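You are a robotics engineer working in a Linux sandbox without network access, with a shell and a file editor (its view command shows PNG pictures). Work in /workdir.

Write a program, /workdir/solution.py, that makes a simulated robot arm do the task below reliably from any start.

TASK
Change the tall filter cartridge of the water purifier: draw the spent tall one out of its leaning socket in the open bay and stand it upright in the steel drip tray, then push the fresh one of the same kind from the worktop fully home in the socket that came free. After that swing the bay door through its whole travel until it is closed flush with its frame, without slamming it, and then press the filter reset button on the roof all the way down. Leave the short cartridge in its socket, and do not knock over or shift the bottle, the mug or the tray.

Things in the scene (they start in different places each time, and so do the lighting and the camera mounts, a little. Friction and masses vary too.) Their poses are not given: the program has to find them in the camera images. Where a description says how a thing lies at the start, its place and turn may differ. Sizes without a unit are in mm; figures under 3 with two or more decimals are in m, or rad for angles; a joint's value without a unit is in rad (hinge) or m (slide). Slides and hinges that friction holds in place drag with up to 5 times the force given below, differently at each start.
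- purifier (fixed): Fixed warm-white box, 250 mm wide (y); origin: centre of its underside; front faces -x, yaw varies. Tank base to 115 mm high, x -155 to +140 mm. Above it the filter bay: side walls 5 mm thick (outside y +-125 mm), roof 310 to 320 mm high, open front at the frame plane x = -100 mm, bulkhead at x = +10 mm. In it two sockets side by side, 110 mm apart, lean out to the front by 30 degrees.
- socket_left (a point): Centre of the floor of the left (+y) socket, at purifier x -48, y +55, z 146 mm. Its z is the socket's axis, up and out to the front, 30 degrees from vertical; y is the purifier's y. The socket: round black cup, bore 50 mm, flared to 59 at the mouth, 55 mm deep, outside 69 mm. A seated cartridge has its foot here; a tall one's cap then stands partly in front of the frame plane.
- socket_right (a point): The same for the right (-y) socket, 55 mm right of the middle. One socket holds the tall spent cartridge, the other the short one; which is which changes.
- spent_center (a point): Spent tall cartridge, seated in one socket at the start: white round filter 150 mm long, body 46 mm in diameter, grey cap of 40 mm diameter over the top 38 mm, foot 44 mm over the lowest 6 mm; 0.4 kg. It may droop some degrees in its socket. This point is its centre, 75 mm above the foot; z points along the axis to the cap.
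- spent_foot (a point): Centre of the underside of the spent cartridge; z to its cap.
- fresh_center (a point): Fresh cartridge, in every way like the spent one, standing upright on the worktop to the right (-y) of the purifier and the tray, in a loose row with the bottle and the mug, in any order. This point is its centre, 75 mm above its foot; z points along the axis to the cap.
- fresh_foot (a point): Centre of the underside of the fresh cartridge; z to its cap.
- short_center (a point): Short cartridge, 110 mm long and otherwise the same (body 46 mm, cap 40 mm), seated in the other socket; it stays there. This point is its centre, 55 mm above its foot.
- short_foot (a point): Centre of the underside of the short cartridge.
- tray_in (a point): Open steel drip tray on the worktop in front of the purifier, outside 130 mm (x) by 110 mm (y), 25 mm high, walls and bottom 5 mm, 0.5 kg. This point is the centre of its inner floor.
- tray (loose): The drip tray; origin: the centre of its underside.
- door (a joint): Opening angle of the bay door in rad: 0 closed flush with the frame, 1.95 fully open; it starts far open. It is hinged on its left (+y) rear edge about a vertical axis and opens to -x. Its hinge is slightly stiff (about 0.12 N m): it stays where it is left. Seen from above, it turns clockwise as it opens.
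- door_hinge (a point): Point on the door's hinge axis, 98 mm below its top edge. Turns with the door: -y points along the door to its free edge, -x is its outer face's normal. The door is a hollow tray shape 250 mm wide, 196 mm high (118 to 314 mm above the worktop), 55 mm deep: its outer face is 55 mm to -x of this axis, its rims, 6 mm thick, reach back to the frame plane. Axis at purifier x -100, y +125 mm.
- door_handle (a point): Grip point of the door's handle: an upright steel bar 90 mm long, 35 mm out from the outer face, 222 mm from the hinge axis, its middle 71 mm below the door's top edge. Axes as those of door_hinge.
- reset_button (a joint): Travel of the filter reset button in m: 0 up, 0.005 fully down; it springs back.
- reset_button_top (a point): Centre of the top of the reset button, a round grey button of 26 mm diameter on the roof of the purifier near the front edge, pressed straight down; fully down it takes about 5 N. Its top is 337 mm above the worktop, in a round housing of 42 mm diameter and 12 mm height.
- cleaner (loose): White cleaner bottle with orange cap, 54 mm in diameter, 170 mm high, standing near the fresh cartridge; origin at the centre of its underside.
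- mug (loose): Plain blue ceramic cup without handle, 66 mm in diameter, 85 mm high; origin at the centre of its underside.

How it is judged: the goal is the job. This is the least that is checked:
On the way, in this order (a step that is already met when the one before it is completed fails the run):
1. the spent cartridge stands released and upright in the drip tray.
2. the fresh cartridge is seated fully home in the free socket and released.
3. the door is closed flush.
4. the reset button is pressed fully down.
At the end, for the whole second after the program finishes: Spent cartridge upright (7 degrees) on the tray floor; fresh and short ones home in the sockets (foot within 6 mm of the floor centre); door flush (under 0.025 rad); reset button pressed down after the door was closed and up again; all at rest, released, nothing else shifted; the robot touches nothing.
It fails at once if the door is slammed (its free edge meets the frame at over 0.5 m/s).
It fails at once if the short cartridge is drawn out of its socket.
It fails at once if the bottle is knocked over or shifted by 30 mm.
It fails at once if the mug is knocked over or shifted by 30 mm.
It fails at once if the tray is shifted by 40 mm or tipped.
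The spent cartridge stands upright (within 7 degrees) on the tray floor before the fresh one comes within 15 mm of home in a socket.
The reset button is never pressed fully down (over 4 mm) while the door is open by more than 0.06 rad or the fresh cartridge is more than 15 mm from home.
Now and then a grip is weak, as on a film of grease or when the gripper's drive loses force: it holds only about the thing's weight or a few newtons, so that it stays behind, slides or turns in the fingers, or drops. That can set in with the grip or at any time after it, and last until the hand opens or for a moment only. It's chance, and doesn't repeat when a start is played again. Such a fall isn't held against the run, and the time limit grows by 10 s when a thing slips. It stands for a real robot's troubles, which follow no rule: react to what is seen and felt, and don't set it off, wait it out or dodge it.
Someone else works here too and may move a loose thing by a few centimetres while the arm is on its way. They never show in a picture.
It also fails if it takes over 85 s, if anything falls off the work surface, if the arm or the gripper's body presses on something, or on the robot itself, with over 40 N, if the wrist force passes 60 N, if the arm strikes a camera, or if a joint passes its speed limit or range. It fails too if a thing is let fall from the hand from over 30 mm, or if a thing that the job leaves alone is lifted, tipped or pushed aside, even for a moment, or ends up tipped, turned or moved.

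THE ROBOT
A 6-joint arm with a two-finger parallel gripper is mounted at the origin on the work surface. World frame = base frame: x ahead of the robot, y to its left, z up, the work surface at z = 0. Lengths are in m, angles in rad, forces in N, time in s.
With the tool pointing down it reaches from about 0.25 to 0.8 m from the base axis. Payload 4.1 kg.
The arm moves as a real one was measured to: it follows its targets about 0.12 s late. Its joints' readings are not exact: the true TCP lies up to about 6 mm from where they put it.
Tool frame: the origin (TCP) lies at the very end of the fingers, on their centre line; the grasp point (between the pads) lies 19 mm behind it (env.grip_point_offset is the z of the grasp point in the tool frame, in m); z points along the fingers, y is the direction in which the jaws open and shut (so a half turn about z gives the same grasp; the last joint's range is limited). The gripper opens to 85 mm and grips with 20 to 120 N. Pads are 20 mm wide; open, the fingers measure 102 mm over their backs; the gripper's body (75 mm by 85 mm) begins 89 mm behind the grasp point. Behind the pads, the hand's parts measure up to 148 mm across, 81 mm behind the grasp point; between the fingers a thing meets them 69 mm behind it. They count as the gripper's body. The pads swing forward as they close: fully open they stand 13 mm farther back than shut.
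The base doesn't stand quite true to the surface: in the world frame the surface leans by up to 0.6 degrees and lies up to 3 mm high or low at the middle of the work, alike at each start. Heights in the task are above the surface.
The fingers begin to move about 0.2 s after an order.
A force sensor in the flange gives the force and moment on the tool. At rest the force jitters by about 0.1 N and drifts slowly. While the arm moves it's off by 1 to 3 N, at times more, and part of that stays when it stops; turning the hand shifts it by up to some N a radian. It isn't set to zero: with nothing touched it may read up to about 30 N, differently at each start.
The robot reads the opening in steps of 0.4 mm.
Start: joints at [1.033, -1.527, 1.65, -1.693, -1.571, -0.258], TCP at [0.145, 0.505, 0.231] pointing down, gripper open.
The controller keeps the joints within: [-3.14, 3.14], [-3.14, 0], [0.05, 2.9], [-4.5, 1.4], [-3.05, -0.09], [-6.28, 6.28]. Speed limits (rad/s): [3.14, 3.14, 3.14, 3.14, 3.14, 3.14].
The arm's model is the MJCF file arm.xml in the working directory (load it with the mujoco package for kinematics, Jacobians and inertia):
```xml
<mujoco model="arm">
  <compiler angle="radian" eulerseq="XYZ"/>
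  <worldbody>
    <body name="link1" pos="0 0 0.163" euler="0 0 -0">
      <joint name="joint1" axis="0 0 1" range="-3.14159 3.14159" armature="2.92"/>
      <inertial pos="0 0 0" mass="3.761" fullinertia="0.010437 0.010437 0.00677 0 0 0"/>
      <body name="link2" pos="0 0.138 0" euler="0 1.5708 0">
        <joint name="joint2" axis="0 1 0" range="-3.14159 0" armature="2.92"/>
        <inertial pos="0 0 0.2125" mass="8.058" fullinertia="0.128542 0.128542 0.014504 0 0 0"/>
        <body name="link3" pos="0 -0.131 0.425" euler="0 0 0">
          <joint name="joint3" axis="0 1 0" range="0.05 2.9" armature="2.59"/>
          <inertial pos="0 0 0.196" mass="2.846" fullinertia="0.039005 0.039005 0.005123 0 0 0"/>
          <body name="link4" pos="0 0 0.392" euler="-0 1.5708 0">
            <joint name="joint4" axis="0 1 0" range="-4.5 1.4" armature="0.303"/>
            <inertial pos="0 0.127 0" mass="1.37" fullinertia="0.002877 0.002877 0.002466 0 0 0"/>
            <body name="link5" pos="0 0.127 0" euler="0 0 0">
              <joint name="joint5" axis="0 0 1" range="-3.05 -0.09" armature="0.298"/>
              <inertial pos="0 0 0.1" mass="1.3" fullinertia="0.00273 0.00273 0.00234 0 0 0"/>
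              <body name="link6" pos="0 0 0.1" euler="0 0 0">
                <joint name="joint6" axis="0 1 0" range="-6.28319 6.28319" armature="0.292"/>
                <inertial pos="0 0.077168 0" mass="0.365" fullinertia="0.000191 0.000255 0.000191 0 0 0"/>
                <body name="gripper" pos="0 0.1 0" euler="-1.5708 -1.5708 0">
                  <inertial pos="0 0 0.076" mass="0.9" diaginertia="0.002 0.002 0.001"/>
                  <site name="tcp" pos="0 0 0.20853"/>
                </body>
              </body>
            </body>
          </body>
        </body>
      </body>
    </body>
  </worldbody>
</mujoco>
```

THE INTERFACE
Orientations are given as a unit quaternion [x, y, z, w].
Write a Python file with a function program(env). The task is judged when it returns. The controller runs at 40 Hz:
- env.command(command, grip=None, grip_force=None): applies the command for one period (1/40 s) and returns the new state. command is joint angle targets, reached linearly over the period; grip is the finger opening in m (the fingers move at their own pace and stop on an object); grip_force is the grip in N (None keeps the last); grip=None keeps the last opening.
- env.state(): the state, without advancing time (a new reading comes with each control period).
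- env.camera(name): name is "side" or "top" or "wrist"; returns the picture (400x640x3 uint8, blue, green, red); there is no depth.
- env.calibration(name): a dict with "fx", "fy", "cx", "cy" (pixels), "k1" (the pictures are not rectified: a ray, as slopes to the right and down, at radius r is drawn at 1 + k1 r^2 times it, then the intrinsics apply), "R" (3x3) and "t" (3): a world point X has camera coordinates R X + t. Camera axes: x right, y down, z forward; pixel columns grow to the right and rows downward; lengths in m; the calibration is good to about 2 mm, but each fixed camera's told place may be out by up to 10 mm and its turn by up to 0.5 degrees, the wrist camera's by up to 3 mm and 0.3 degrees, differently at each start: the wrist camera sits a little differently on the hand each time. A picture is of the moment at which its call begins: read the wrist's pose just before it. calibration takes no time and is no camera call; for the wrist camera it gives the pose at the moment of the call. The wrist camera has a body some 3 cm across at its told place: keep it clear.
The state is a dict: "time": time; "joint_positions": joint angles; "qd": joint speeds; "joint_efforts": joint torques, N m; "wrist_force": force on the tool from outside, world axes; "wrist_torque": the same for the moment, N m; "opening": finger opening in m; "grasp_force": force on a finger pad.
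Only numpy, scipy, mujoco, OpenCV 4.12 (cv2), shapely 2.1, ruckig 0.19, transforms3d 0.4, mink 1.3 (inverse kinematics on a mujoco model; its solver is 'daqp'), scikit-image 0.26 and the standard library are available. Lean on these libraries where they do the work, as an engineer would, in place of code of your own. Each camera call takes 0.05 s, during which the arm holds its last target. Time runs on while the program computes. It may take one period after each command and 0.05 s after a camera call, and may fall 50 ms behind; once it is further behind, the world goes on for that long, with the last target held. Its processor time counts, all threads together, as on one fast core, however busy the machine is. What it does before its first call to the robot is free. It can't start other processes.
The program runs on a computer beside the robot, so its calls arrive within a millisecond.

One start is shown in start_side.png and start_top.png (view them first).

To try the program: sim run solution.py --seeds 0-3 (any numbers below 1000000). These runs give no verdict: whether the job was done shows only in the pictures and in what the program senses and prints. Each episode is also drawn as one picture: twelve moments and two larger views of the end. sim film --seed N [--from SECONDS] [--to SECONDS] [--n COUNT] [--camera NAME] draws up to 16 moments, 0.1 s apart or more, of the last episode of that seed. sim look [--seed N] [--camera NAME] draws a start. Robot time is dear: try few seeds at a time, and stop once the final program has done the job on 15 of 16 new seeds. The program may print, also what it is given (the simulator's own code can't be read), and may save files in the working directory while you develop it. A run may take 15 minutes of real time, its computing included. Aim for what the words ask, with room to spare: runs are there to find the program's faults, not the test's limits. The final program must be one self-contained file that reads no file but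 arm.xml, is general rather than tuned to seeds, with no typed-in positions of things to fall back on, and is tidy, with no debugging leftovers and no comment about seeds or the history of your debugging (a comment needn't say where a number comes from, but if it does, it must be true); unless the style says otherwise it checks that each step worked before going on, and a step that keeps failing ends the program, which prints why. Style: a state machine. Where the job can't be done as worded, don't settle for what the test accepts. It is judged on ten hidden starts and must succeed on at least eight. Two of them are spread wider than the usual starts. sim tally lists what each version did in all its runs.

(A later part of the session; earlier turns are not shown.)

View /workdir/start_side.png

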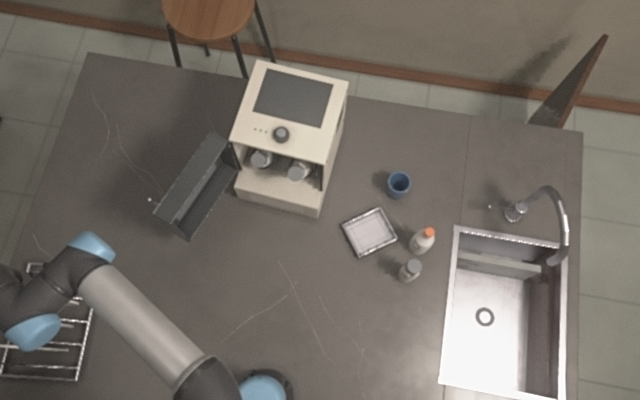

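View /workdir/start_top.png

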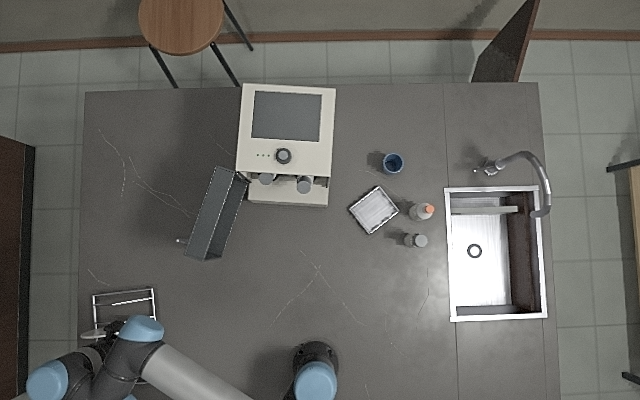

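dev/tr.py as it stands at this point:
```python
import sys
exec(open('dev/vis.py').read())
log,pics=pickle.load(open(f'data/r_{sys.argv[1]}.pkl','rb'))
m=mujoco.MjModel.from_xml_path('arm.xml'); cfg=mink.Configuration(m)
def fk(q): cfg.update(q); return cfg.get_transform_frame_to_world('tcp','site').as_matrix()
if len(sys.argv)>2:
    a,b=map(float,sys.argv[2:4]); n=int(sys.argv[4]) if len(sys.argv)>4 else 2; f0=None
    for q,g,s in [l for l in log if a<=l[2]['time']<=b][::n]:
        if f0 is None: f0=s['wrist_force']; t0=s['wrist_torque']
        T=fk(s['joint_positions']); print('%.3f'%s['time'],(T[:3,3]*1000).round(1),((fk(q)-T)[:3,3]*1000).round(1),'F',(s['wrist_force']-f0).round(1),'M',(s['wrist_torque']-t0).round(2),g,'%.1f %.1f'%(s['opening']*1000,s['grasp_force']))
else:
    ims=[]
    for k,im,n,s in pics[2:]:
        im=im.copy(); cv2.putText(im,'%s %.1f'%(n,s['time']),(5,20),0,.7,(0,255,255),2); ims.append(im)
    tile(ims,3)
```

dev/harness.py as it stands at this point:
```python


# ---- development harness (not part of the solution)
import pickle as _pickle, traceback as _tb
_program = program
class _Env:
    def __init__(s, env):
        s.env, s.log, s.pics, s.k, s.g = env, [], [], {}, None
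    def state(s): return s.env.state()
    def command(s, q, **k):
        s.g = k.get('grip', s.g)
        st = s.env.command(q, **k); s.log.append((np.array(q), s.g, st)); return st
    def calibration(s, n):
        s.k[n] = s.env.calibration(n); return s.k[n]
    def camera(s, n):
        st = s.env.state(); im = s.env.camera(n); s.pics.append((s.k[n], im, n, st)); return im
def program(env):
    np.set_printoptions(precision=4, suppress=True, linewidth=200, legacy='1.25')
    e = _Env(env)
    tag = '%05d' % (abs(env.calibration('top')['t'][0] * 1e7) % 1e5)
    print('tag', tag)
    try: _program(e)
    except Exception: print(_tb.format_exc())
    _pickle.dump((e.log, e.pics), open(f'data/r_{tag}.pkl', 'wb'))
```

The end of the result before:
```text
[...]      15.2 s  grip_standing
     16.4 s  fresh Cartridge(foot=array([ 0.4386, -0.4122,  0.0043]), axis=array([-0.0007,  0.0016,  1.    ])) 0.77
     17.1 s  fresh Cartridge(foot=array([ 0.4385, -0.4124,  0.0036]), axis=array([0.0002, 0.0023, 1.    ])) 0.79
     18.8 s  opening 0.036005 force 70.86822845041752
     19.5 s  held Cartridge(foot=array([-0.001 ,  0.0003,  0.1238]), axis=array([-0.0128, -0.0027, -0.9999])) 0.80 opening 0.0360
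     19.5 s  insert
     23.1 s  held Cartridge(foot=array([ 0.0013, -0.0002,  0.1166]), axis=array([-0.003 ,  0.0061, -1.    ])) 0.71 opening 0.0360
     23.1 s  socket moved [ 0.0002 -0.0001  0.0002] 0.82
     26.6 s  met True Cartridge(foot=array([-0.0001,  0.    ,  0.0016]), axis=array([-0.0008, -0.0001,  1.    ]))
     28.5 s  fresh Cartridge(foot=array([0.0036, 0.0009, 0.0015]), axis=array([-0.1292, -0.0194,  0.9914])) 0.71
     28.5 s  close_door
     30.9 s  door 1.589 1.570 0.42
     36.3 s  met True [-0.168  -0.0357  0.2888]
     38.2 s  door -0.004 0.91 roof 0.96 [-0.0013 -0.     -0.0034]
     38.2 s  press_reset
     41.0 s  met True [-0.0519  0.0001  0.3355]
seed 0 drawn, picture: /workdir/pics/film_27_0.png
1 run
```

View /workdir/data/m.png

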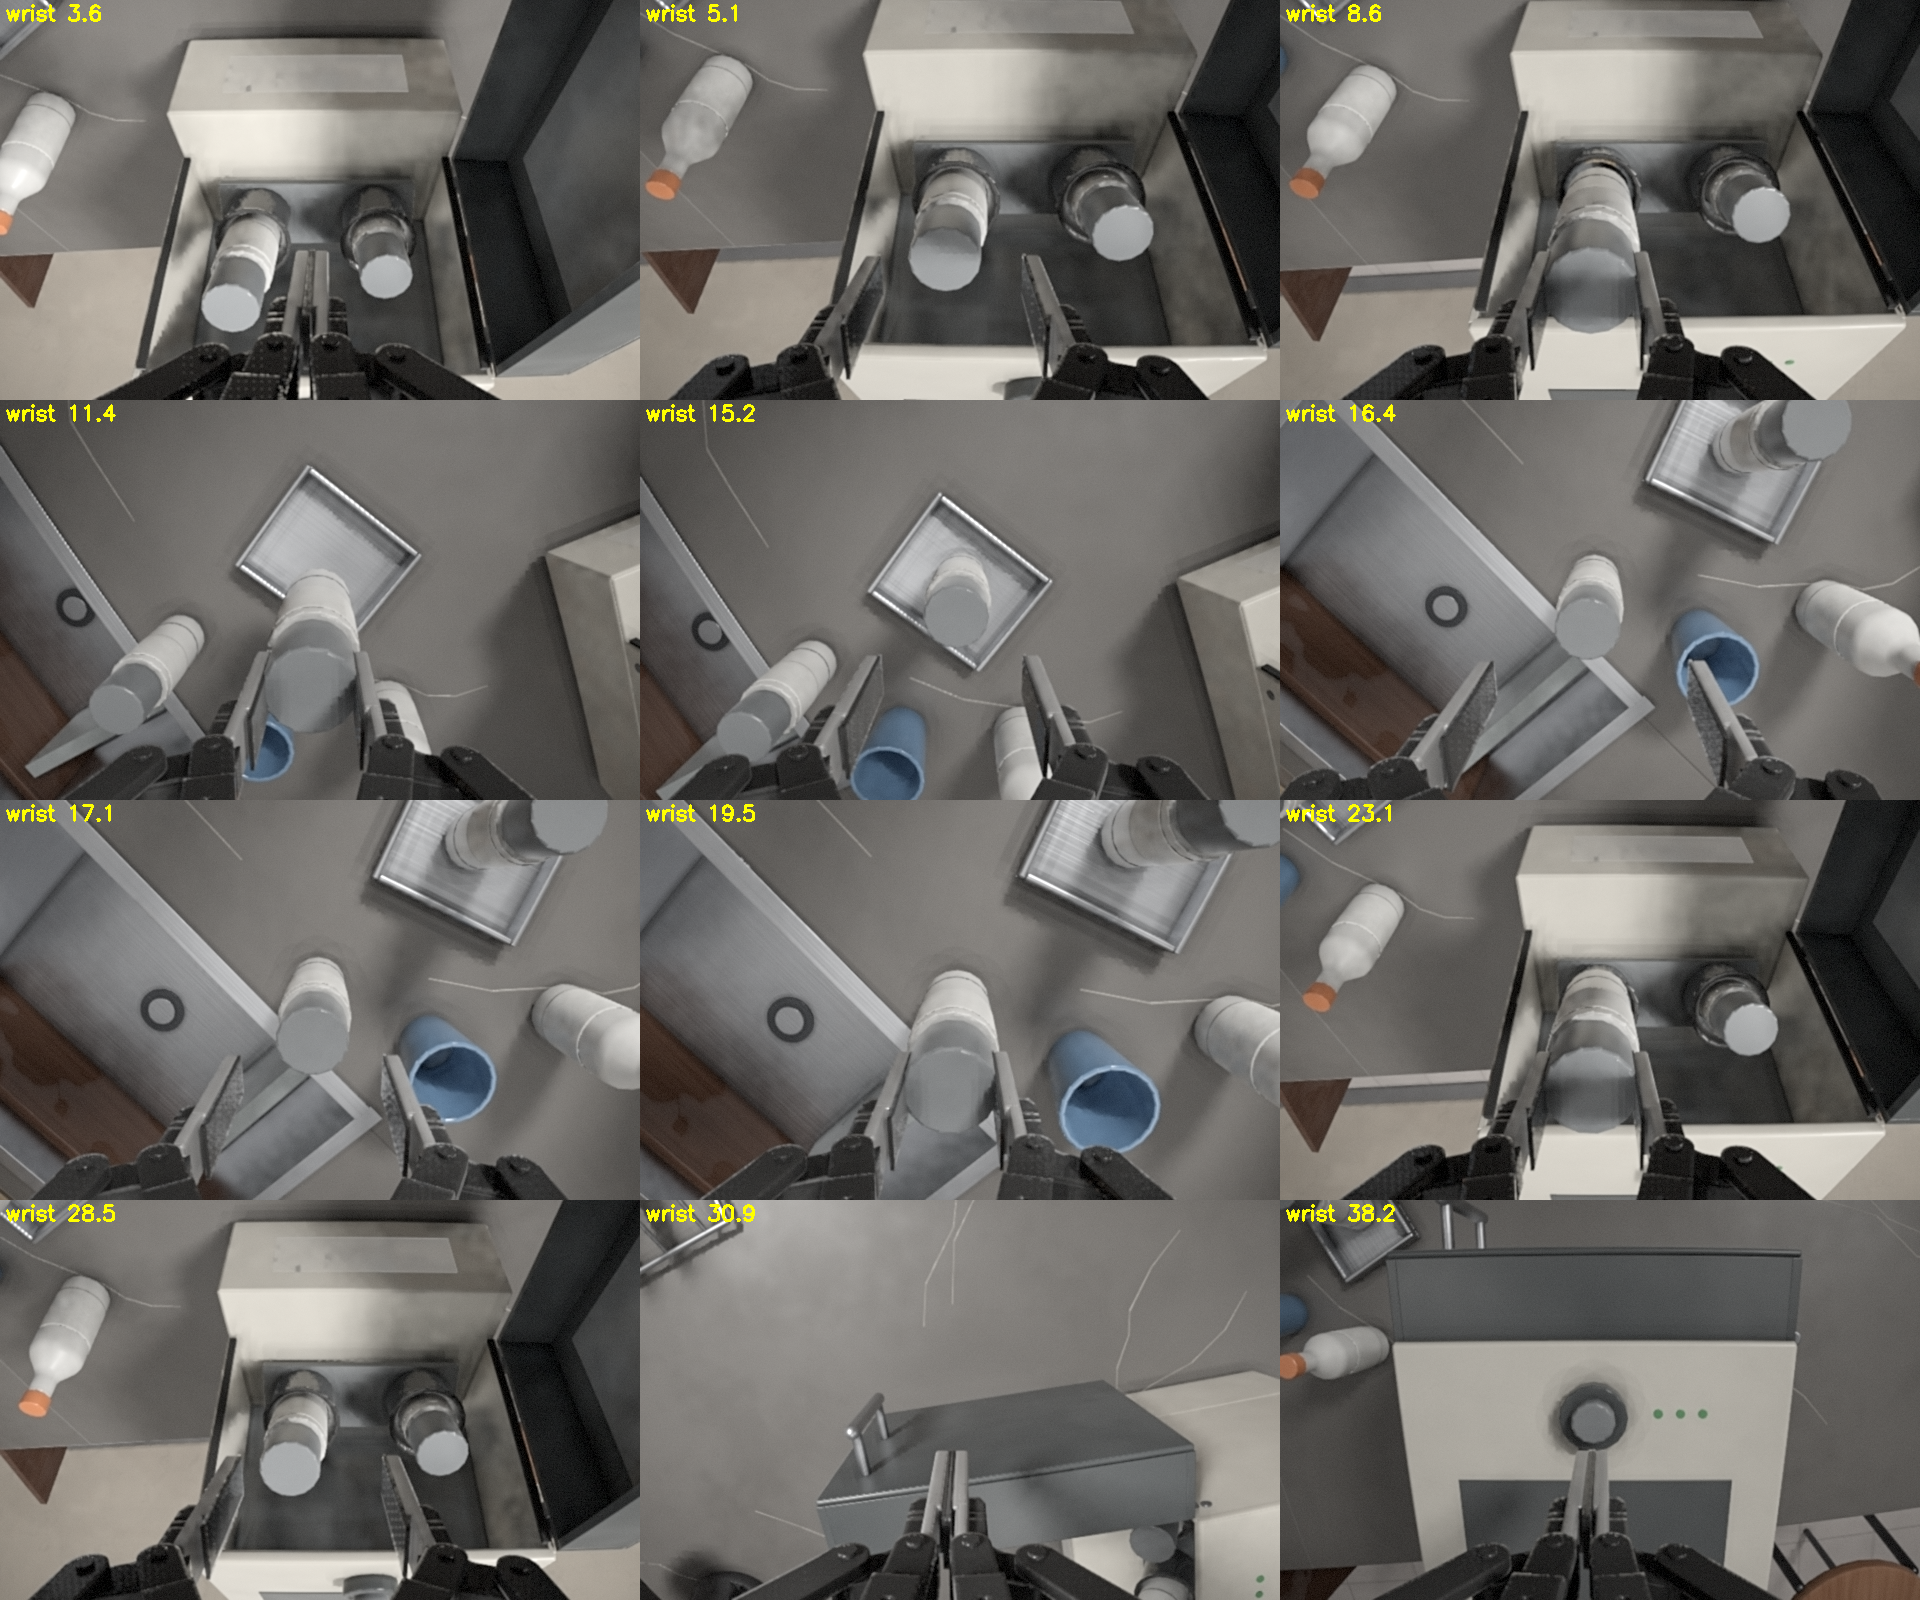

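```bash
cd /workdir; python dev/tr.py 77971 6.9 8.5 4; echo; python dev/tr.py 77971 12.3 14 4; echo; python dev/tr.py 77971 23.9 27.2 4; echo;  python dev/tr.py 77971 31.8 36.6 5; echo; python dev/tr.py 77971 39.2 41.5 2
cat > dev/t6.py <<'E'
import sys
exec(open('dev/vis.py').read()+open('dev/c_arm.py').read())
m=mujoco.MjModel.from_xml_path('arm.xml'); cfg=mink.Configuration(m)
def fk(q): cfg.update(q); return cfg.get_transform_frame_to_world('tcp','site').as_matrix()
def wv(e):
    v=mk(e); tool=fk(e[3]['joint_positions']); inner=e[3]['opening']/2-.002
    for hand in (1, -1):
        v.hide(apply(tool, grid([-0.013, 0.013], hand * (inner + np.array([0, 0.013])), [0, -0.05])))
        v.hide(apply(tool, grid([-0.02, 0.02], hand * (inner + np.array([0, 0.04])), [-0.05, -0.1])))
    return v,tool
ims=[]
for tag in sys.argv[1:]:
  log,pics=pickle.load(open(f'data/r_{tag}.pkl','rb'))
  for e in pics:
    if e[2]=='wrist' and e[3]['grasp_force']>1 and e[3]['opening']>.02:
        v,tool=wv(e); t=time.time(); c,q=find_held(v,tool,Cartridge(np.array([0,0,.117]),-Z).moved(tool))
        l=c.moved(np.linalg.inv(tool)); print(tag,'%.1f'%e[3]['time'],l.foot,l.axis,l.at(.15),'%.2f %.2f'%(q,time.time()-t))
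        ims.append(draw(v,[co(c,v)],3,(240,140,390,350)))
tile(ims[:16],4)
E
python dev/t6.py 77971
```

View /workdir/data/m.png

```text
6.917 [591.4  -0.2 249.8] [-0.  0. -0.] F [0. 0. 0.] M [0. 0. 0.] 0.0 39.4 7.1
7.017 [591.6  -0.1 250.6] [-0.2 -0.1 -0.8] F [-1.4 -5.2  1.4] M [-1.03  0.39 -0.72] 0.0 36.0 70.6
7.117 [591.5  -0.  250.6] [-0.8  0.   0.4] F [ 0.  -5.4 -0.6] M [-1.03  0.36 -0.69] 0.0 36.0 70.6
7.217 [590.4   0.  250.9] [-2.   0.3  3.9] F [  6.8  -6.4 -10.5] M [-1.33 -0.11 -0.8 ] 0.0 36.0 70.4
7.317 [588.2   0.3 254.4] [-3.2  0.5  6. ] F [  7.3  -6.8 -10.2] M [-1.35 -0.16 -0.83] 0.0 36.0 70.5
7.417 [585.1   0.8 259.5] [-3.4  0.5  6.3] F [  6.   -6.6 -10.2] M [-1.34 -0.08 -0.83] 0.0 36.0 70.5
7.517 [581.8   1.2 265.1] [-3.7  0.5  6.7] F [  6.9  -6.5 -10.2] M [-1.32 -0.02 -0.81] 0.0 36.0 70.5
7.617 [578.2   1.8 270.9] [-3.7  0.5  6.7] F [  6.5  -6.5 -10.4] M [-1.31  0.02 -0.81] 0.0 36.0 70.5
7.717 [574.7   2.3 276.8] [-3.8  0.5  6.8] F [  6.6  -6.2 -10.5] M [-1.31  0.02 -0.82] 0.0 36.0 70.5
7.817 [571.    2.8 282.7] [-3.8  0.5  6.8] F [  6.4  -6.2 -10.3] M [-1.32  0.09 -0.81] 0.0 36.0 70.5
7.917 [567.3   3.3 288.5] [-3.7  0.5  6.9] F [ 4.9 -5.1 -9.8] M [-1.25  0.58 -0.82] 0.0 36.0 70.5
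8.017 [563.5   3.9 294.2] [-3.6  0.5  7.2] F [  4.1  -6.8 -10.8] M [-1.2   0.94 -0.84] 0.0 36.0 70.5
8.117 [559.9   4.4 300.1] [-3.2  0.4  6.4] F [  3.7  -6.1 -10.5] M [-1.22  0.98 -0.82] 0.0 36.0 70.5
8.217 [556.8   4.8 305.2] [-2.4  0.3  5. ] F [  3.5  -6.2 -10.3] M [-1.22  0.96 -0.85] 0.0 36.0 70.5
8.317 [554.5   5.2 309. ] [-1.5  0.2  3.6] F [  3.9  -6.3 -10.4] M [-1.21  0.97 -0.84] 0.0 36.0 70.5
8.417 [552.9   5.4 311.6] [-0.7  0.1  2.3] F [  3.8  -6.3 -10.6] M [-1.21  0.97 -0.84] 0.0 36.0 70.5

12.300 [ 443.  -246.6  174.3] [ -1.2   2.2 -10. ] F [0. 0. 0.] M [0. 0. 0.] 0.0 36.0 70.5
12.400 [ 441.8 -244.5  165.4] [-0.1  0.5 -2.8] F [-0.4 -0.1  0.1] M [-0.02 -0.02 -0.01] 0.0 36.0 70.5
12.500 [ 441.5 -243.9  162.7] [ 0.2 -0.1 -0.1] F [ 0.9 -0.3  1.5] M [-0.07 -0.05 -0.02] 0.0 36.0 70.5
12.600 [ 441.4 -243.8  162.3] [ 0.2 -0.2  0.3] F [ 1.2 -0.5  1.8] M [-0.07 -0.06 -0.01] 0.0 36.0 70.5
12.700 [ 441.5 -243.8  162.2] [ 0.2 -0.2 -1.1] F [ 0.9 -0.4  1.9] M [-0.07 -0.06 -0.02] 0.0 36.0 70.5
12.800 [ 441.5 -243.9  160.4] [ 0.1 -0.1 -4.5] F [ 0.5 -0.1  2.4] M [-0.07 -0.06 -0.01] 0.0 36.0 70.5
12.900 [ 441.5 -243.9  155.7] [ 0.1 -0.1 -5.8] F [ 0.3 -0.4  1.8] M [-0.08 -0.04 -0.03] 0.0 36.0 70.5
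13.000 [ 441.5 -243.8  149.9] [ 0.2 -0.2 -6. ] F [ 0.7 -0.9  1.8] M [-0.08 -0.03 -0.02] 0.0 36.0 70.5
13.100 [ 441.5 -243.8  143.9] [ 0.2 -0.2 -5.7] F [0.6 0.1 1.2] M [-0.06 -0.05 -0.02] 0.0 36.0 70.5
13.200 [ 441.4 -243.8  138.4] [ 0.2 -0.2 -4.4] F [ 0.3 -0.5  2. ] M [-0.08 -0.06 -0.01] 0.0 36.0 70.5
13.300 [ 441.4 -243.8  134.1] [ 0.2 -0.2 -2.7] F [ 0.6 -1.   0.7] M [-0.07 -0.05 -0.  ] 0.0 36.0 70.5
13.400 [ 441.4 -243.8  131.4] [ 0.2 -0.2 -1.3] F [ 0.  -0.4  1.5] M [-0.06 -0.02 -0.03] 0.0 36.0 70.5
13.500 [ 441.4 -243.8  129.9] [ 0.2 -0.2 -1. ] F [ 0.  -0.2  1.7] M [-0.07 -0.03 -0.02] 0.0 36.0 70.5
13.600 [ 441.4 -243.8  128.7] [ 0.2 -0.2 -0.9] F [ 0.1 -0.6  1.6] M [-0.07 -0.04 -0.02] 0.0 36.0 70.5
13.700 [ 441.4 -243.8  127.5] [ 0.2 -0.2 -0.9] F [ 0.5 -0.6  1.6] M [-0.08 -0.04  0.  ] 0.0 36.0 70.5
13.800 [ 441.7 -244.   126.8] [-0.2  0.2  0.1] F [-0.8  0.8 13.9] M [ 0.57  0.46 -0.02] 0.064 36.0 71.6
13.900 [ 441.5 -243.9  127. ] [-0.1  0.  -0. ] F [-0.5  0.3  8.1] M [ 0.23  0.27 -0.02] 0.064 36.0 71.3
14.000 [ 441.4 -243.8  126.8] [ 0.1 -0.1  0.1] F [ 0.5 -0.2  2.2] M [-0.1  -0.04 -0.02] 0.064 38.7 24.1

23.917 [560.2   3.8 311.1] [ 3.2 -0.4 -0.2] F [0. 0. 0.] M [0. 0. 0.] 0.0 36.0 70.5
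24.017 [562.6   3.4 310.2] [ 0.8 -0.1  0.6] F [-0.9  0.8 -0.1] M [-0.    0.05 -0.01] 0.0 36.0 70.5
24.117 [563.1   3.4 310.1] [ 0.3 -0.   0.7] F [-0.6  0.7  0.4] M [ 0.02  0.09 -0.01] 0.0 36.0 70.5
24.217 [563.2   3.4 310.1] [ 0.7 -0.1  0.1] F [-0.5  0.6  0.7] M [ 0.02  0.09 -0.  ] 0.0 36.0 70.5
24.317 [563.8   3.3 309.3] [ 1.7 -0.2 -2. ] F [-1.1  0.4  1. ] M [ 0.    0.07 -0.02] 0.0 36.0 70.5
24.417 [565.2   3.1 306.6] [ 2.  -0.3 -2.5] F [-0.9  0.3  1.2] M [-0.01  0.08  0.  ] 0.0 36.0 70.5
24.517 [566.9   2.9 303.7] [ 2.1 -0.3 -2.6] F [-1.1  0.2  1.1] M [ 0.    0.09 -0.01] 0.0 36.0 70.5
24.617 [568.6   2.7 300.6] [ 2.1 -0.3 -2.6] F [-0.4  1.   1. ] M [0.02 0.07 0.  ] 0.0 36.0 70.5
24.717 [570.3   2.5 297.6] [ 2.1 -0.3 -2.6] F [-1.6  0.2  0.6] M [ 0.    0.09 -0.  ] 0.0 36.0 70.5
24.817 [572.    2.3 294.5] [ 2.1 -0.3 -2.6] F [-1.1  0.4  0.4] M [-0.01  0.06 -0.01] 0.0 36.0 70.5
24.917 [573.7   2.1 291.5] [ 2.1 -0.3 -2.6] F [-0.7  0.5  0.7] M [-0.01  0.08  0.01] 0.0 36.0 70.5
25.017 [575.4   1.8 288.5] [ 2.1 -0.3 -2.6] F [-0.7  0.2  0.8] M [0.01 0.07 0.01] 0.0 36.0 70.5
25.117 [577.1   1.6 285.4] [ 2.1 -0.3 -2.6] F [-0.8  0.1  0.6] M [ 0.02  0.06 -0.01] 0.0 36.0 70.5
25.217 [578.8   1.4 282.4] [ 2.1 -0.3 -2.6] F [-0.4  0.   1.3] M [0.01 0.07 0.  ] 0.0 36.0 70.5
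25.317 [580.5   1.2 279.3] [ 2.1 -0.3 -2.6] F [-0.8  0.4  1. ] M [0.01 0.07 0.01] 0.0 36.0 70.5
25.417 [582.2   0.9 276.3] [ 2.1 -0.3 -2.6] F [-0.4  0.8  0.9] M [-0.01  0.06  0.  ] 0.0 36.0 70.5
25.517 [583.9   0.7 273.2] [ 2.1 -0.3 -2.6] F [-0.5  0.3  0.5] M [0.01 0.08 0.01] 0.0 36.0 70.5
25.617 [585.6   0.5 270.2] [ 2.1 -0.3 -2.6] F [-0.2  0.1  0.7] M [0.01 0.05 0.  ] 0.0 36.0 70.5
25.717 [587.4   0.3 267.1] [ 2.1 -0.3 -2.6] F [-1.4  1.   1. ] M [-0.    0.05 -0.  ] 0.0 36.0 70.5
25.817 [589.1   0.1 264.1] [ 2.1 -0.3 -2.6] F [-1.1  0.3  0.9] M [-0.01  0.08  0.  ] 0.0 36.0 70.5
25.917 [590.7  -0.1 261.1] [ 1.7 -0.2 -1.8] F [-0.4  0.6  0.5] M [-0.    0.07  0.01] 0.0 36.0 70.5
26.017 [591.9  -0.3 258.9] [ 1.1 -0.2 -0.7] F [-0.6  0.4  1.1] M [0.02 0.06 0.01] 0.0 36.0 70.5
26.117 [592.7  -0.4 257.6] [ 1.  -0.1 -0.4] F [-0.5  0.2  1.1] M [ 0.    0.06 -0.  ] 0.0 36.0 70.5
26.217 [593.3  -0.5 256.5] [ 0.9 -0.1 -0.4] F [-1.   0.5  0.4] M [ 0.01  0.09 -0.01] 0.0 36.0 70.5
26.317 [593.9  -0.5 255.5] [ 0.9 -0.1 -0.4] F [-0.8  0.1  0.5] M [-0.    0.08 -0.02] 0.0 36.0 70.5
26.417 [594.5  -0.6 254.4] [ 0.9 -0.1 -0.4] F [-0.6 -0.   0.7] M [ 0.    0.09 -0.01] 0.0 36.0 70.5
26.517 [595.1  -0.7 253.4] [ 0.9 -0.1 -0.4] F [-1.   0.7  0.8] M [ 0.    0.09 -0.  ] 0.0 36.0 70.5
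26.617 [595.8  -0.8 253. ] [-0.2  0.  -0.1] F [-11.7   1.5  13.4] M [0.17 1.11 0.03] 0.0 36.0 72.0
26.717 [595.6  -0.7 253. ] [-0.  -0.  -0.1] F [-6.7  0.8  7.5] M [ 0.07  0.72 -0.01] 0.064 36.0 71.6
26.817 [595.4  -0.7 252.9] [ 0.2 -0.   0. ] F [-5.4  0.5  6.7] M [0.02 0.53 0.  ] 0.064 36.0 71.4
26.917 [595.6  -0.7 252.9] [ 0.  -0.   0.1] F [-0.7  0.2  4.5] M [-0.09 -0.64 -0.  ] 0.064 49.3 0.0
27.017 [595.6  -0.7 252.9] [-0. -0.  0.] F [-0.4  0.   4.9] M [-0.08 -0.62 -0.  ] 0.064 63.3 0.0
27.117 [595.6  -0.7 252.9] [-0. -0. -0.] F [-0.6  0.3  4. ] M [-0.08 -0.63 -0.01] 0.064 64.1 0.0

31.817 [482.7 284.5 294.2] [-0.  -0.1 -0.6] F [0. 0. 0.] M [0. 0. 0.] 0.0 0.0 0.0
31.942 [482.5 284.2 293.6] [-0.8 -1.1 -0. ] F [-0.1  0.2 -0.4] M [ 0.02 -0.01 -0.  ] 0.0 0.0 0.0
32.067 [481.2 282.4 293.6] [-2.1 -3.   0.1] F [-0.2  0.6 -0.4] M [ 0.03 -0.02 -0.  ] 0.0 0.0 0.0
32.192 [478.4 278.4 293.6] [-3.3 -5.   0.1] F [-0.5  0.7 -0.4] M [ 0.03 -0.02 -0.01] 0.0 0.0 0.0
32.317 [474.2 272.1 293.7] [-4.3 -7.2  0.1] F [-0.2 -0.1 -1.6] M [ 0.06 -0.01 -0.02] 0.0 0.0 0.0
32.442 [469.1 263.3 293.8] [-5.  -9.7  0.1] F [-0.3  4.1 -1.2] M [ 1.07 -0.4  -0.03] 0.0 -0.0 1.7
32.567 [463.1 251.7 293.8] [ -5.1 -12.4   0.1] F [-1.6  3.9 -1.2] M [ 1.06 -0.02 -0.03] 0.0 -0.0 1.6
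32.692 [457.1 237.  293.9] [ -4.4 -14.4   0.1] F [-3.5  4.9 -1. ] M [ 1.2   0.4  -0.03] 0.0 -0.0 1.8
32.817 [452.1 220.4 293.9] [ -2.9 -15.2   0.2] F [-5.1  3.4 -1.2] M [ 1.18  0.81 -0.05] 0.0 -0.0 1.9
32.942 [448.6 203.1 294. ] [ -1.4 -15.4   0.2] F [-7.2  3.2 -2.7] M [ 1.14  1.12 -0.04] 0.0 -0.0 2.1
33.067 [446.9 185.4 294. ] [  0.2 -15.5   0.2] F [-8.6  2.9 -1.5] M [ 1.04  1.46 -0.06] 0.0 -0.0 2.2
33.192 [447.  167.7 294. ] [  1.8 -15.5   0.2] F [-8.7  2.6 -1.3] M [ 0.87  1.67 -0.04] 0.0 -0.0 2.3
33.317 [449.  150.1 294.1] [  3.3 -15.2   0.2] F [-10.    1.3  -0.7] M [ 0.74  1.73 -0.03] 0.0 -0.0 2.3
33.442 [452.7 132.7 294.1] [  4.8 -14.8   0.2] F [-11.1   0.3  -1. ] M [ 0.58  1.77 -0.02] 0.0 -0.0 2.2
33.567 [458.  115.8 294. ] [  6.2 -14.3   0.2] F [-11.3  -1.   -1.1] M [ 0.46  1.8  -0.  ] 0.0 -0.0 2.2
33.692 [465.1  99.5 293.9] [  7.6 -13.6   0.3] F [-11.6  -0.7  -2.2] M [0.36 1.68 0.02] 0.0 -0.0 2.1
33.817 [473.7  84.  293.9] [  8.9 -12.8   0.3] F [-9.9 -2.5 -1.9] M [0.25 1.62 0.03] 0.0 -0.0 2.1
33.942 [483.8  69.5 293.8] [  9.7 -11.5   0.2] F [-11.1  -2.9  -2.5] M [0.23 1.5  0.03] 0.0 -0.0 2.0
34.067 [494.6  56.9 293.7] [ 9.3 -9.2  0.3] F [-11.3  -3.4  -3.4] M [0.28 1.32 0.05] 0.0 -0.0 1.8
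34.192 [504.8  46.9 293.7] [ 8.1 -7.   0.3] F [-11.1  -4.1  -3.7] M [0.38 1.14 0.05] 0.0 0.0 1.6
34.317 [513.6  39.4 293.6] [ 6.6 -5.1  0.3] F [-10.2  -3.6  -4.2] M [0.53 1.   0.06] 0.0 0.0 1.4
34.442 [520.5  34.1 293.5] [ 4.9 -3.5  0.3] F [-10.5  -3.4  -2.4] M [0.61 0.93 0.07] 0.0 0.0 1.3
34.567 [525.5  30.7 293.6] [ 3.  -2.1  0.2] F [-10.8  -3.3  -1.6] M [0.63 0.92 0.07] 0.0 0.0 1.2
34.692 [528.2  28.9 293.6] [ 1.1 -0.8  0.2] F [-10.2  -3.3  -0.8] M [0.66 0.88 0.09] 0.0 0.0 1.2
34.817 [528.9  28.4 293.6] [ 0.3 -0.3  0.2] F [-10.3  -3.4  -1.5] M [0.65 0.9  0.08] 0.0 0.0 1.2
34.942 [529.   28.4 293.6] [ 0.3 -0.3  0.2] F [-10.   -3.4  -2.1] M [0.66 0.93 0.07] 0.0 0.0 1.2
35.067 [529.4  28.3 293.6] [ 1.3 -0.4  0.2] F [-10.9  -4.5  -2.1] M [0.37 1.11 0.07] 0.0 0.0 1.4
35.192 [530.6  27.9 293.6] [ 1.6 -0.2  0.2] F [-12.1  -6.9  -1.6] M [-0.36  1.48  0.05] 0.0 -0.0 1.8
35.317 [531.8  27.4 293.5] [1.3 0.2 0.2] F [-13.6  -9.4  -1.2] M [-1.06  1.83  0.04] 0.0 -0.0 2.3
35.442 [532.8  27.3 293.6] [1.2 0.2 0.2] F [-13.3  -9.1  -1. ] M [-0.88  1.75  0.04] 0.0 -0.0 2.2
35.567 [533.7  27.2 293.6] [1.2 0.3 0.2] F [-13.2  -9.1  -0.7] M [-0.89  1.73  0.05] 0.0 -0.0 2.2
35.692 [534.6  27.  293.6] [1.2 0.3 0.1] F [-12.9  -8.9  -0.6] M [-0.91  1.73  0.03] 0.0 -0.0 2.2
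35.817 [535.4  26.9 293.6] [1.2 0.3 0.2] F [-14.7  -9.8  -0.4] M [-1.2   2.08  0.04] 0.0 -0.0 2.7
35.942 [536.1  26.6 293.6] [1.2 0.5 0.2] F [-15.6 -11.4   0.1] M [-1.57  2.35  0.02] 0.0 -0.0 3.1
36.067 [536.8  26.5 293.5] [1.1 0.5 0.2] F [-14.4  -9.6  -0. ] M [-1.28  2.2   0.03] 0.0 -0.0 2.9
36.192 [537.4  26.5 293.5] [1.3 0.5 0.2] F [-18.2 -10.    1.8] M [-1.32  3.24  0.03] 0.0 -0.0 4.7
36.317 [537.5  26.4 293.5] [ 0.   0.1 -0. ] F [-21.9  -9.4   4. ] M [-1.11  4.43  0.06] 0.0 -0.0 6.8
36.442 [536.9  26.4 293.5] [-3.2  0.5  0. ] F [-7.7 -5.6 -0.4] M [0.02 0.25 0.04] 0.0 -0.0 0.0
36.567 [531.9  27.1 293.5] [-6.8  0.9  0.7] F [-7.3 -5.4 -0.3] M [0.01 0.27 0.04] 0.0 0.0 0.0

39.217 [656.2  48.  347.1] [ 0. -0. -0.] F [0. 0. 0.] M [0. 0. 0.] 0.0 0.0 0.0
39.267 [656.2  48.  347.1] [-0.   0.  -0.2] F [ 0.2  0.1 -0.2] M [ 0.    0.01 -0.  ] 0.0 0.0 0.0
39.317 [656.2  48.  347.1] [-0.   0.  -0.6] F [ 0.1 -0.2  0.1] M [ 0.    0.   -0.01] 0.0 0.0 0.0
39.367 [656.2  48.  346.8] [-0.  -0.  -0.8] F [ 0.2 -0.1  0. ] M [ 0.02 -0.01 -0.  ] 0.0 0.0 0.0
39.417 [656.2  48.  346.5] [-0.   0.  -0.8] F [ 0.3 -0.3  0. ] M [0.01 0.01 0.01] 0.0 0.0 0.0
39.467 [656.2  48.  346.1] [-0.  -0.  -0.8] F [ 0.3 -0.3  0. ] M [ 0.01  0.02 -0.01] 0.0 0.0 0.0
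39.517 [656.2  48.  345.7] [-0.  -0.  -0.8] F [-0.1 -0.1 -0.1] M [-0.  0. -0.] 0.0 0.0 0.0
39.567 [656.2  48.  345.3] [-0.  -0.  -0.8] F [ 0.3 -0.1 -0.3] M [ 0.02  0.01 -0.01] 0.0 0.0 0.0
39.617 [656.2  48.  344.9] [-0.  -0.  -0.8] F [ 1.  -0.3  0.6] M [-0.01 -0.01 -0.  ] 0.0 0.0 0.0
39.667 [656.2  48.  344.5] [ 0.   0.  -0.8] F [ 0.3 -0.5  0.1] M [-0.02  0.01 -0.  ] 0.0 0.0 0.0
39.717 [656.2  48.  344.1] [ 0.   0.  -0.9] F [ 0.5 -0.4  0.1] M [-0.01 -0.01  0.  ] 0.0 0.0 0.0
39.767 [656.2  48.  343.7] [-0.  -0.  -0.9] F [ 0.2 -0.5  0. ] M [-0.    0.    0.02] 0.0 0.0 0.0
39.817 [656.2  48.  343.3] [ 0.   0.  -0.9] F [ 0.4 -0.4  0.3] M [-0.01  0.01 -0.  ] 0.0 0.0 0.0
39.867 [656.2  48.  342.9] [-0.  -0.  -0.8] F [ 0.3 -0.5  0. ] M [ 0.02 -0.    0.  ] 0.0 0.0 0.0
39.917 [656.2  48.  342.5] [ 0.  -0.  -0.9] F [ 0.9 -0.2  0. ] M [-0.01  0.01  0.01] 0.0 0.0 0.0
39.967 [656.2  48.  342.1] [ 0.   0.  -0.8] F [ 0.4 -0.3 -0.2] M [ 0.01 -0.   -0.  ] 0.0 0.0 0.0
40.017 [656.2  48.  341.7] [ 0.   0.  -0.9] F [ 0.6 -0.5 -0.2] M [-0.02 -0.02 -0.  ] 0.0 0.0 0.0
40.067 [656.2  48.  341.3] [ 0.  -0.  -0.9] F [ 0.3 -0.4 -0.6] M [0.01 0.02 0.01] 0.0 0.0 0.0
40.117 [656.2  48.  340.9] [-0.   0.  -0.9] F [ 0.1 -0.6  0.2] M [ 0.01  0.02 -0.  ] 0.0 0.0 0.4
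40.167 [656.2  48.  340.6] [-0.  -0.  -0.9] F [ 0.4 -0.1  1.4] M [0.02 0.1  0.  ] 0.0 -0.0 0.8
40.217 [656.2  48.  340.3] [-0.  0. -1.] F [-0.1 -0.2  1.6] M [0.02 0.11 0.02] 0.0 -0.0 0.9
40.267 [656.2  48.  339.9] [-0. -0. -1.] F [-0.3 -0.4  1.9] M [0.01 0.13 0.  ] 0.0 -0.0 1.0
40.317 [656.2  48.  339.5] [-0.  -0.  -1.1] F [-0.1 -0.7  2. ] M [0.03 0.15 0.01] 0.0 -0.0 1.1
40.367 [656.2  48.  339.2] [-0.  -0.  -1.1] F [ 0.1 -0.2  2.5] M [0.04 0.14 0.01] 0.0 -0.0 1.2
40.417 [656.2  48.  338.8] [-0.  -0.  -1.1] F [-0.2 -0.2  2.8] M [0.03 0.18 0.01] 0.0 -0.0 1.4
40.467 [656.2  48.  338.4] [-0.  -0.  -1.1] F [0.1 0.2 2.9] M [0.03 0.2  0.  ] 0.0 -0.0 1.5
40.517 [656.2  48.  338.1] [-0.  -0.  -1.2] F [-0.1 -0.4  3.4] M [ 0.03  0.22 -0.  ] 0.0 -0.0 1.6
40.567 [656.2  48.  337.7] [-0.  -0.  -1.2] F [-0.1 -0.2  3.4] M [0.04 0.23 0.01] 0.0 -0.0 1.8
40.617 [656.2  48.  337.3] [-0.  -0.  -1.2] F [-0.2  0.   3.6] M [0.05 0.24 0.02] 0.0 -0.0 1.9
40.667 [656.2  48.  337. ] [-0.  -0.  -1.2] F [-0.3 -0.   3.9] M [0.05 0.27 0.01] 0.0 -0.0 2.0
40.717 [656.2  48.  336.6] [-0.  -0.  -1.2] F [-0.6 -0.3  4.3] M [ 0.05  0.29 -0.  ] 0.0 -0.0 2.1
40.767 [656.2  48.  336.3] [-0.  -0.  -1.2] F [-0.7 -0.2  4.5] M [0.06 0.31 0.01] 0.0 -0.0 2.2
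40.817 [656.2  48.  336. ] [-0.  -0.  -1.1] F [-0.2  0.2  4.7] M [0.06 0.32 0.02] 0.0 -0.0 2.3
40.867 [656.2  48.  335.7] [-0.  -0.  -1.2] F [-1.3  0.6  7.7] M [ 0.1   0.5  -0.01] 0.0 0.0 4.1
40.917 [656.2  48.1 335.7] [-0.  -0.  -1.3] F [-1.6  0.2  9.4] M [0.09 0.67 0.01] 0.0 0.0 4.7
40.967 [656.3  48.  335.6] [-0.  -0.  -1.4] F [-2.1  0.  10.8] M [ 0.09  0.8  -0.  ] 0.0 0.0 5.4
41.017 [656.3  48.  335.6] [0. 0. 0.] F [-2.3 -0.  12.3] M [ 0.1   0.87 -0.  ] 0.0 0.0 6.1
41.067 [656.2  48.1 335.7] [ 0.1 -0.  -0.1] F [-1.2 -0.4  6.2] M [0.02 0.55 0.  ] 0.0 0.0 3.0
41.117 [656.2  48.1 335.9] [ 0.1 -0.  -0.3] F [-1.3  0.2  4.7] M [ 0.05  0.48 -0.  ] 0.0 -0.0 2.4
41.167 [656.2  48.1 336. ] [ 0.1 -0.  -0.4] F [-1.5  0.1  4.3] M [0.07 0.56 0.01] 0.0 -0.0 2.3
41.217 [656.2  48.1 336.1] [ 0.  -0.  -0.5] F [-1.3 -0.3  4.3] M [0.06 0.56 0.  ] 0.0 -0.0 2.3
41.267 [656.2  48.1 336.1] [ 0.  -0.  -0.5] F [-0.8  0.1  4.3] M [0.04 0.45 0.01] 0.0 -0.0 2.3
41.317 [656.2  48.1 336.1] [ 0.  -0.  -0.5] F [-0.9 -0.1  4.5] M [ 0.06  0.43 -0.01] 0.0 -0.0 2.3
41.367 [656.2  48.1 336.1] [ 0.  -0.  -0.3] F [-1.1 -0.1  4. ] M [0.05 0.45 0.  ] 0.0 -0.0 2.3
41.417 [656.2  48.1 336.1] [ 0.  -0.   0.7] F [-0.7 -0.2  4.1] M [ 0.07  0.4  -0.  ] 0.0 -0.0 2.3
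41.467 [656.2  48.1 336.5] [ 0.1 -0.   3.1] F [-0.4 -0.3  3.4] M [0.04 0.39 0.01] 0.0 -0.0 2.1
77971 8.6 [0.0025 0.0011 0.1179] [-0.015  -0.0008 -0.9999] [ 0.0003  0.001  -0.0321] 0.67 0.22
77971 11.4 [-0.0028  0.0001  0.1248] [ 0.0022 -0.001  -1.    ] [-0.0025 -0.0001 -0.0252] 0.53 0.17
77971 19.5 [-0.0003  0.0001  0.1194] [-0.0013  0.0051 -1.    ] [-0.0005  0.0009 -0.0306] 0.72 0.19
77971 23.1 [ 0.0013 -0.0002  0.1171] [-0.0088  0.0054 -0.9999] [-0.      0.0006 -0.0329] 0.65 0.19
```

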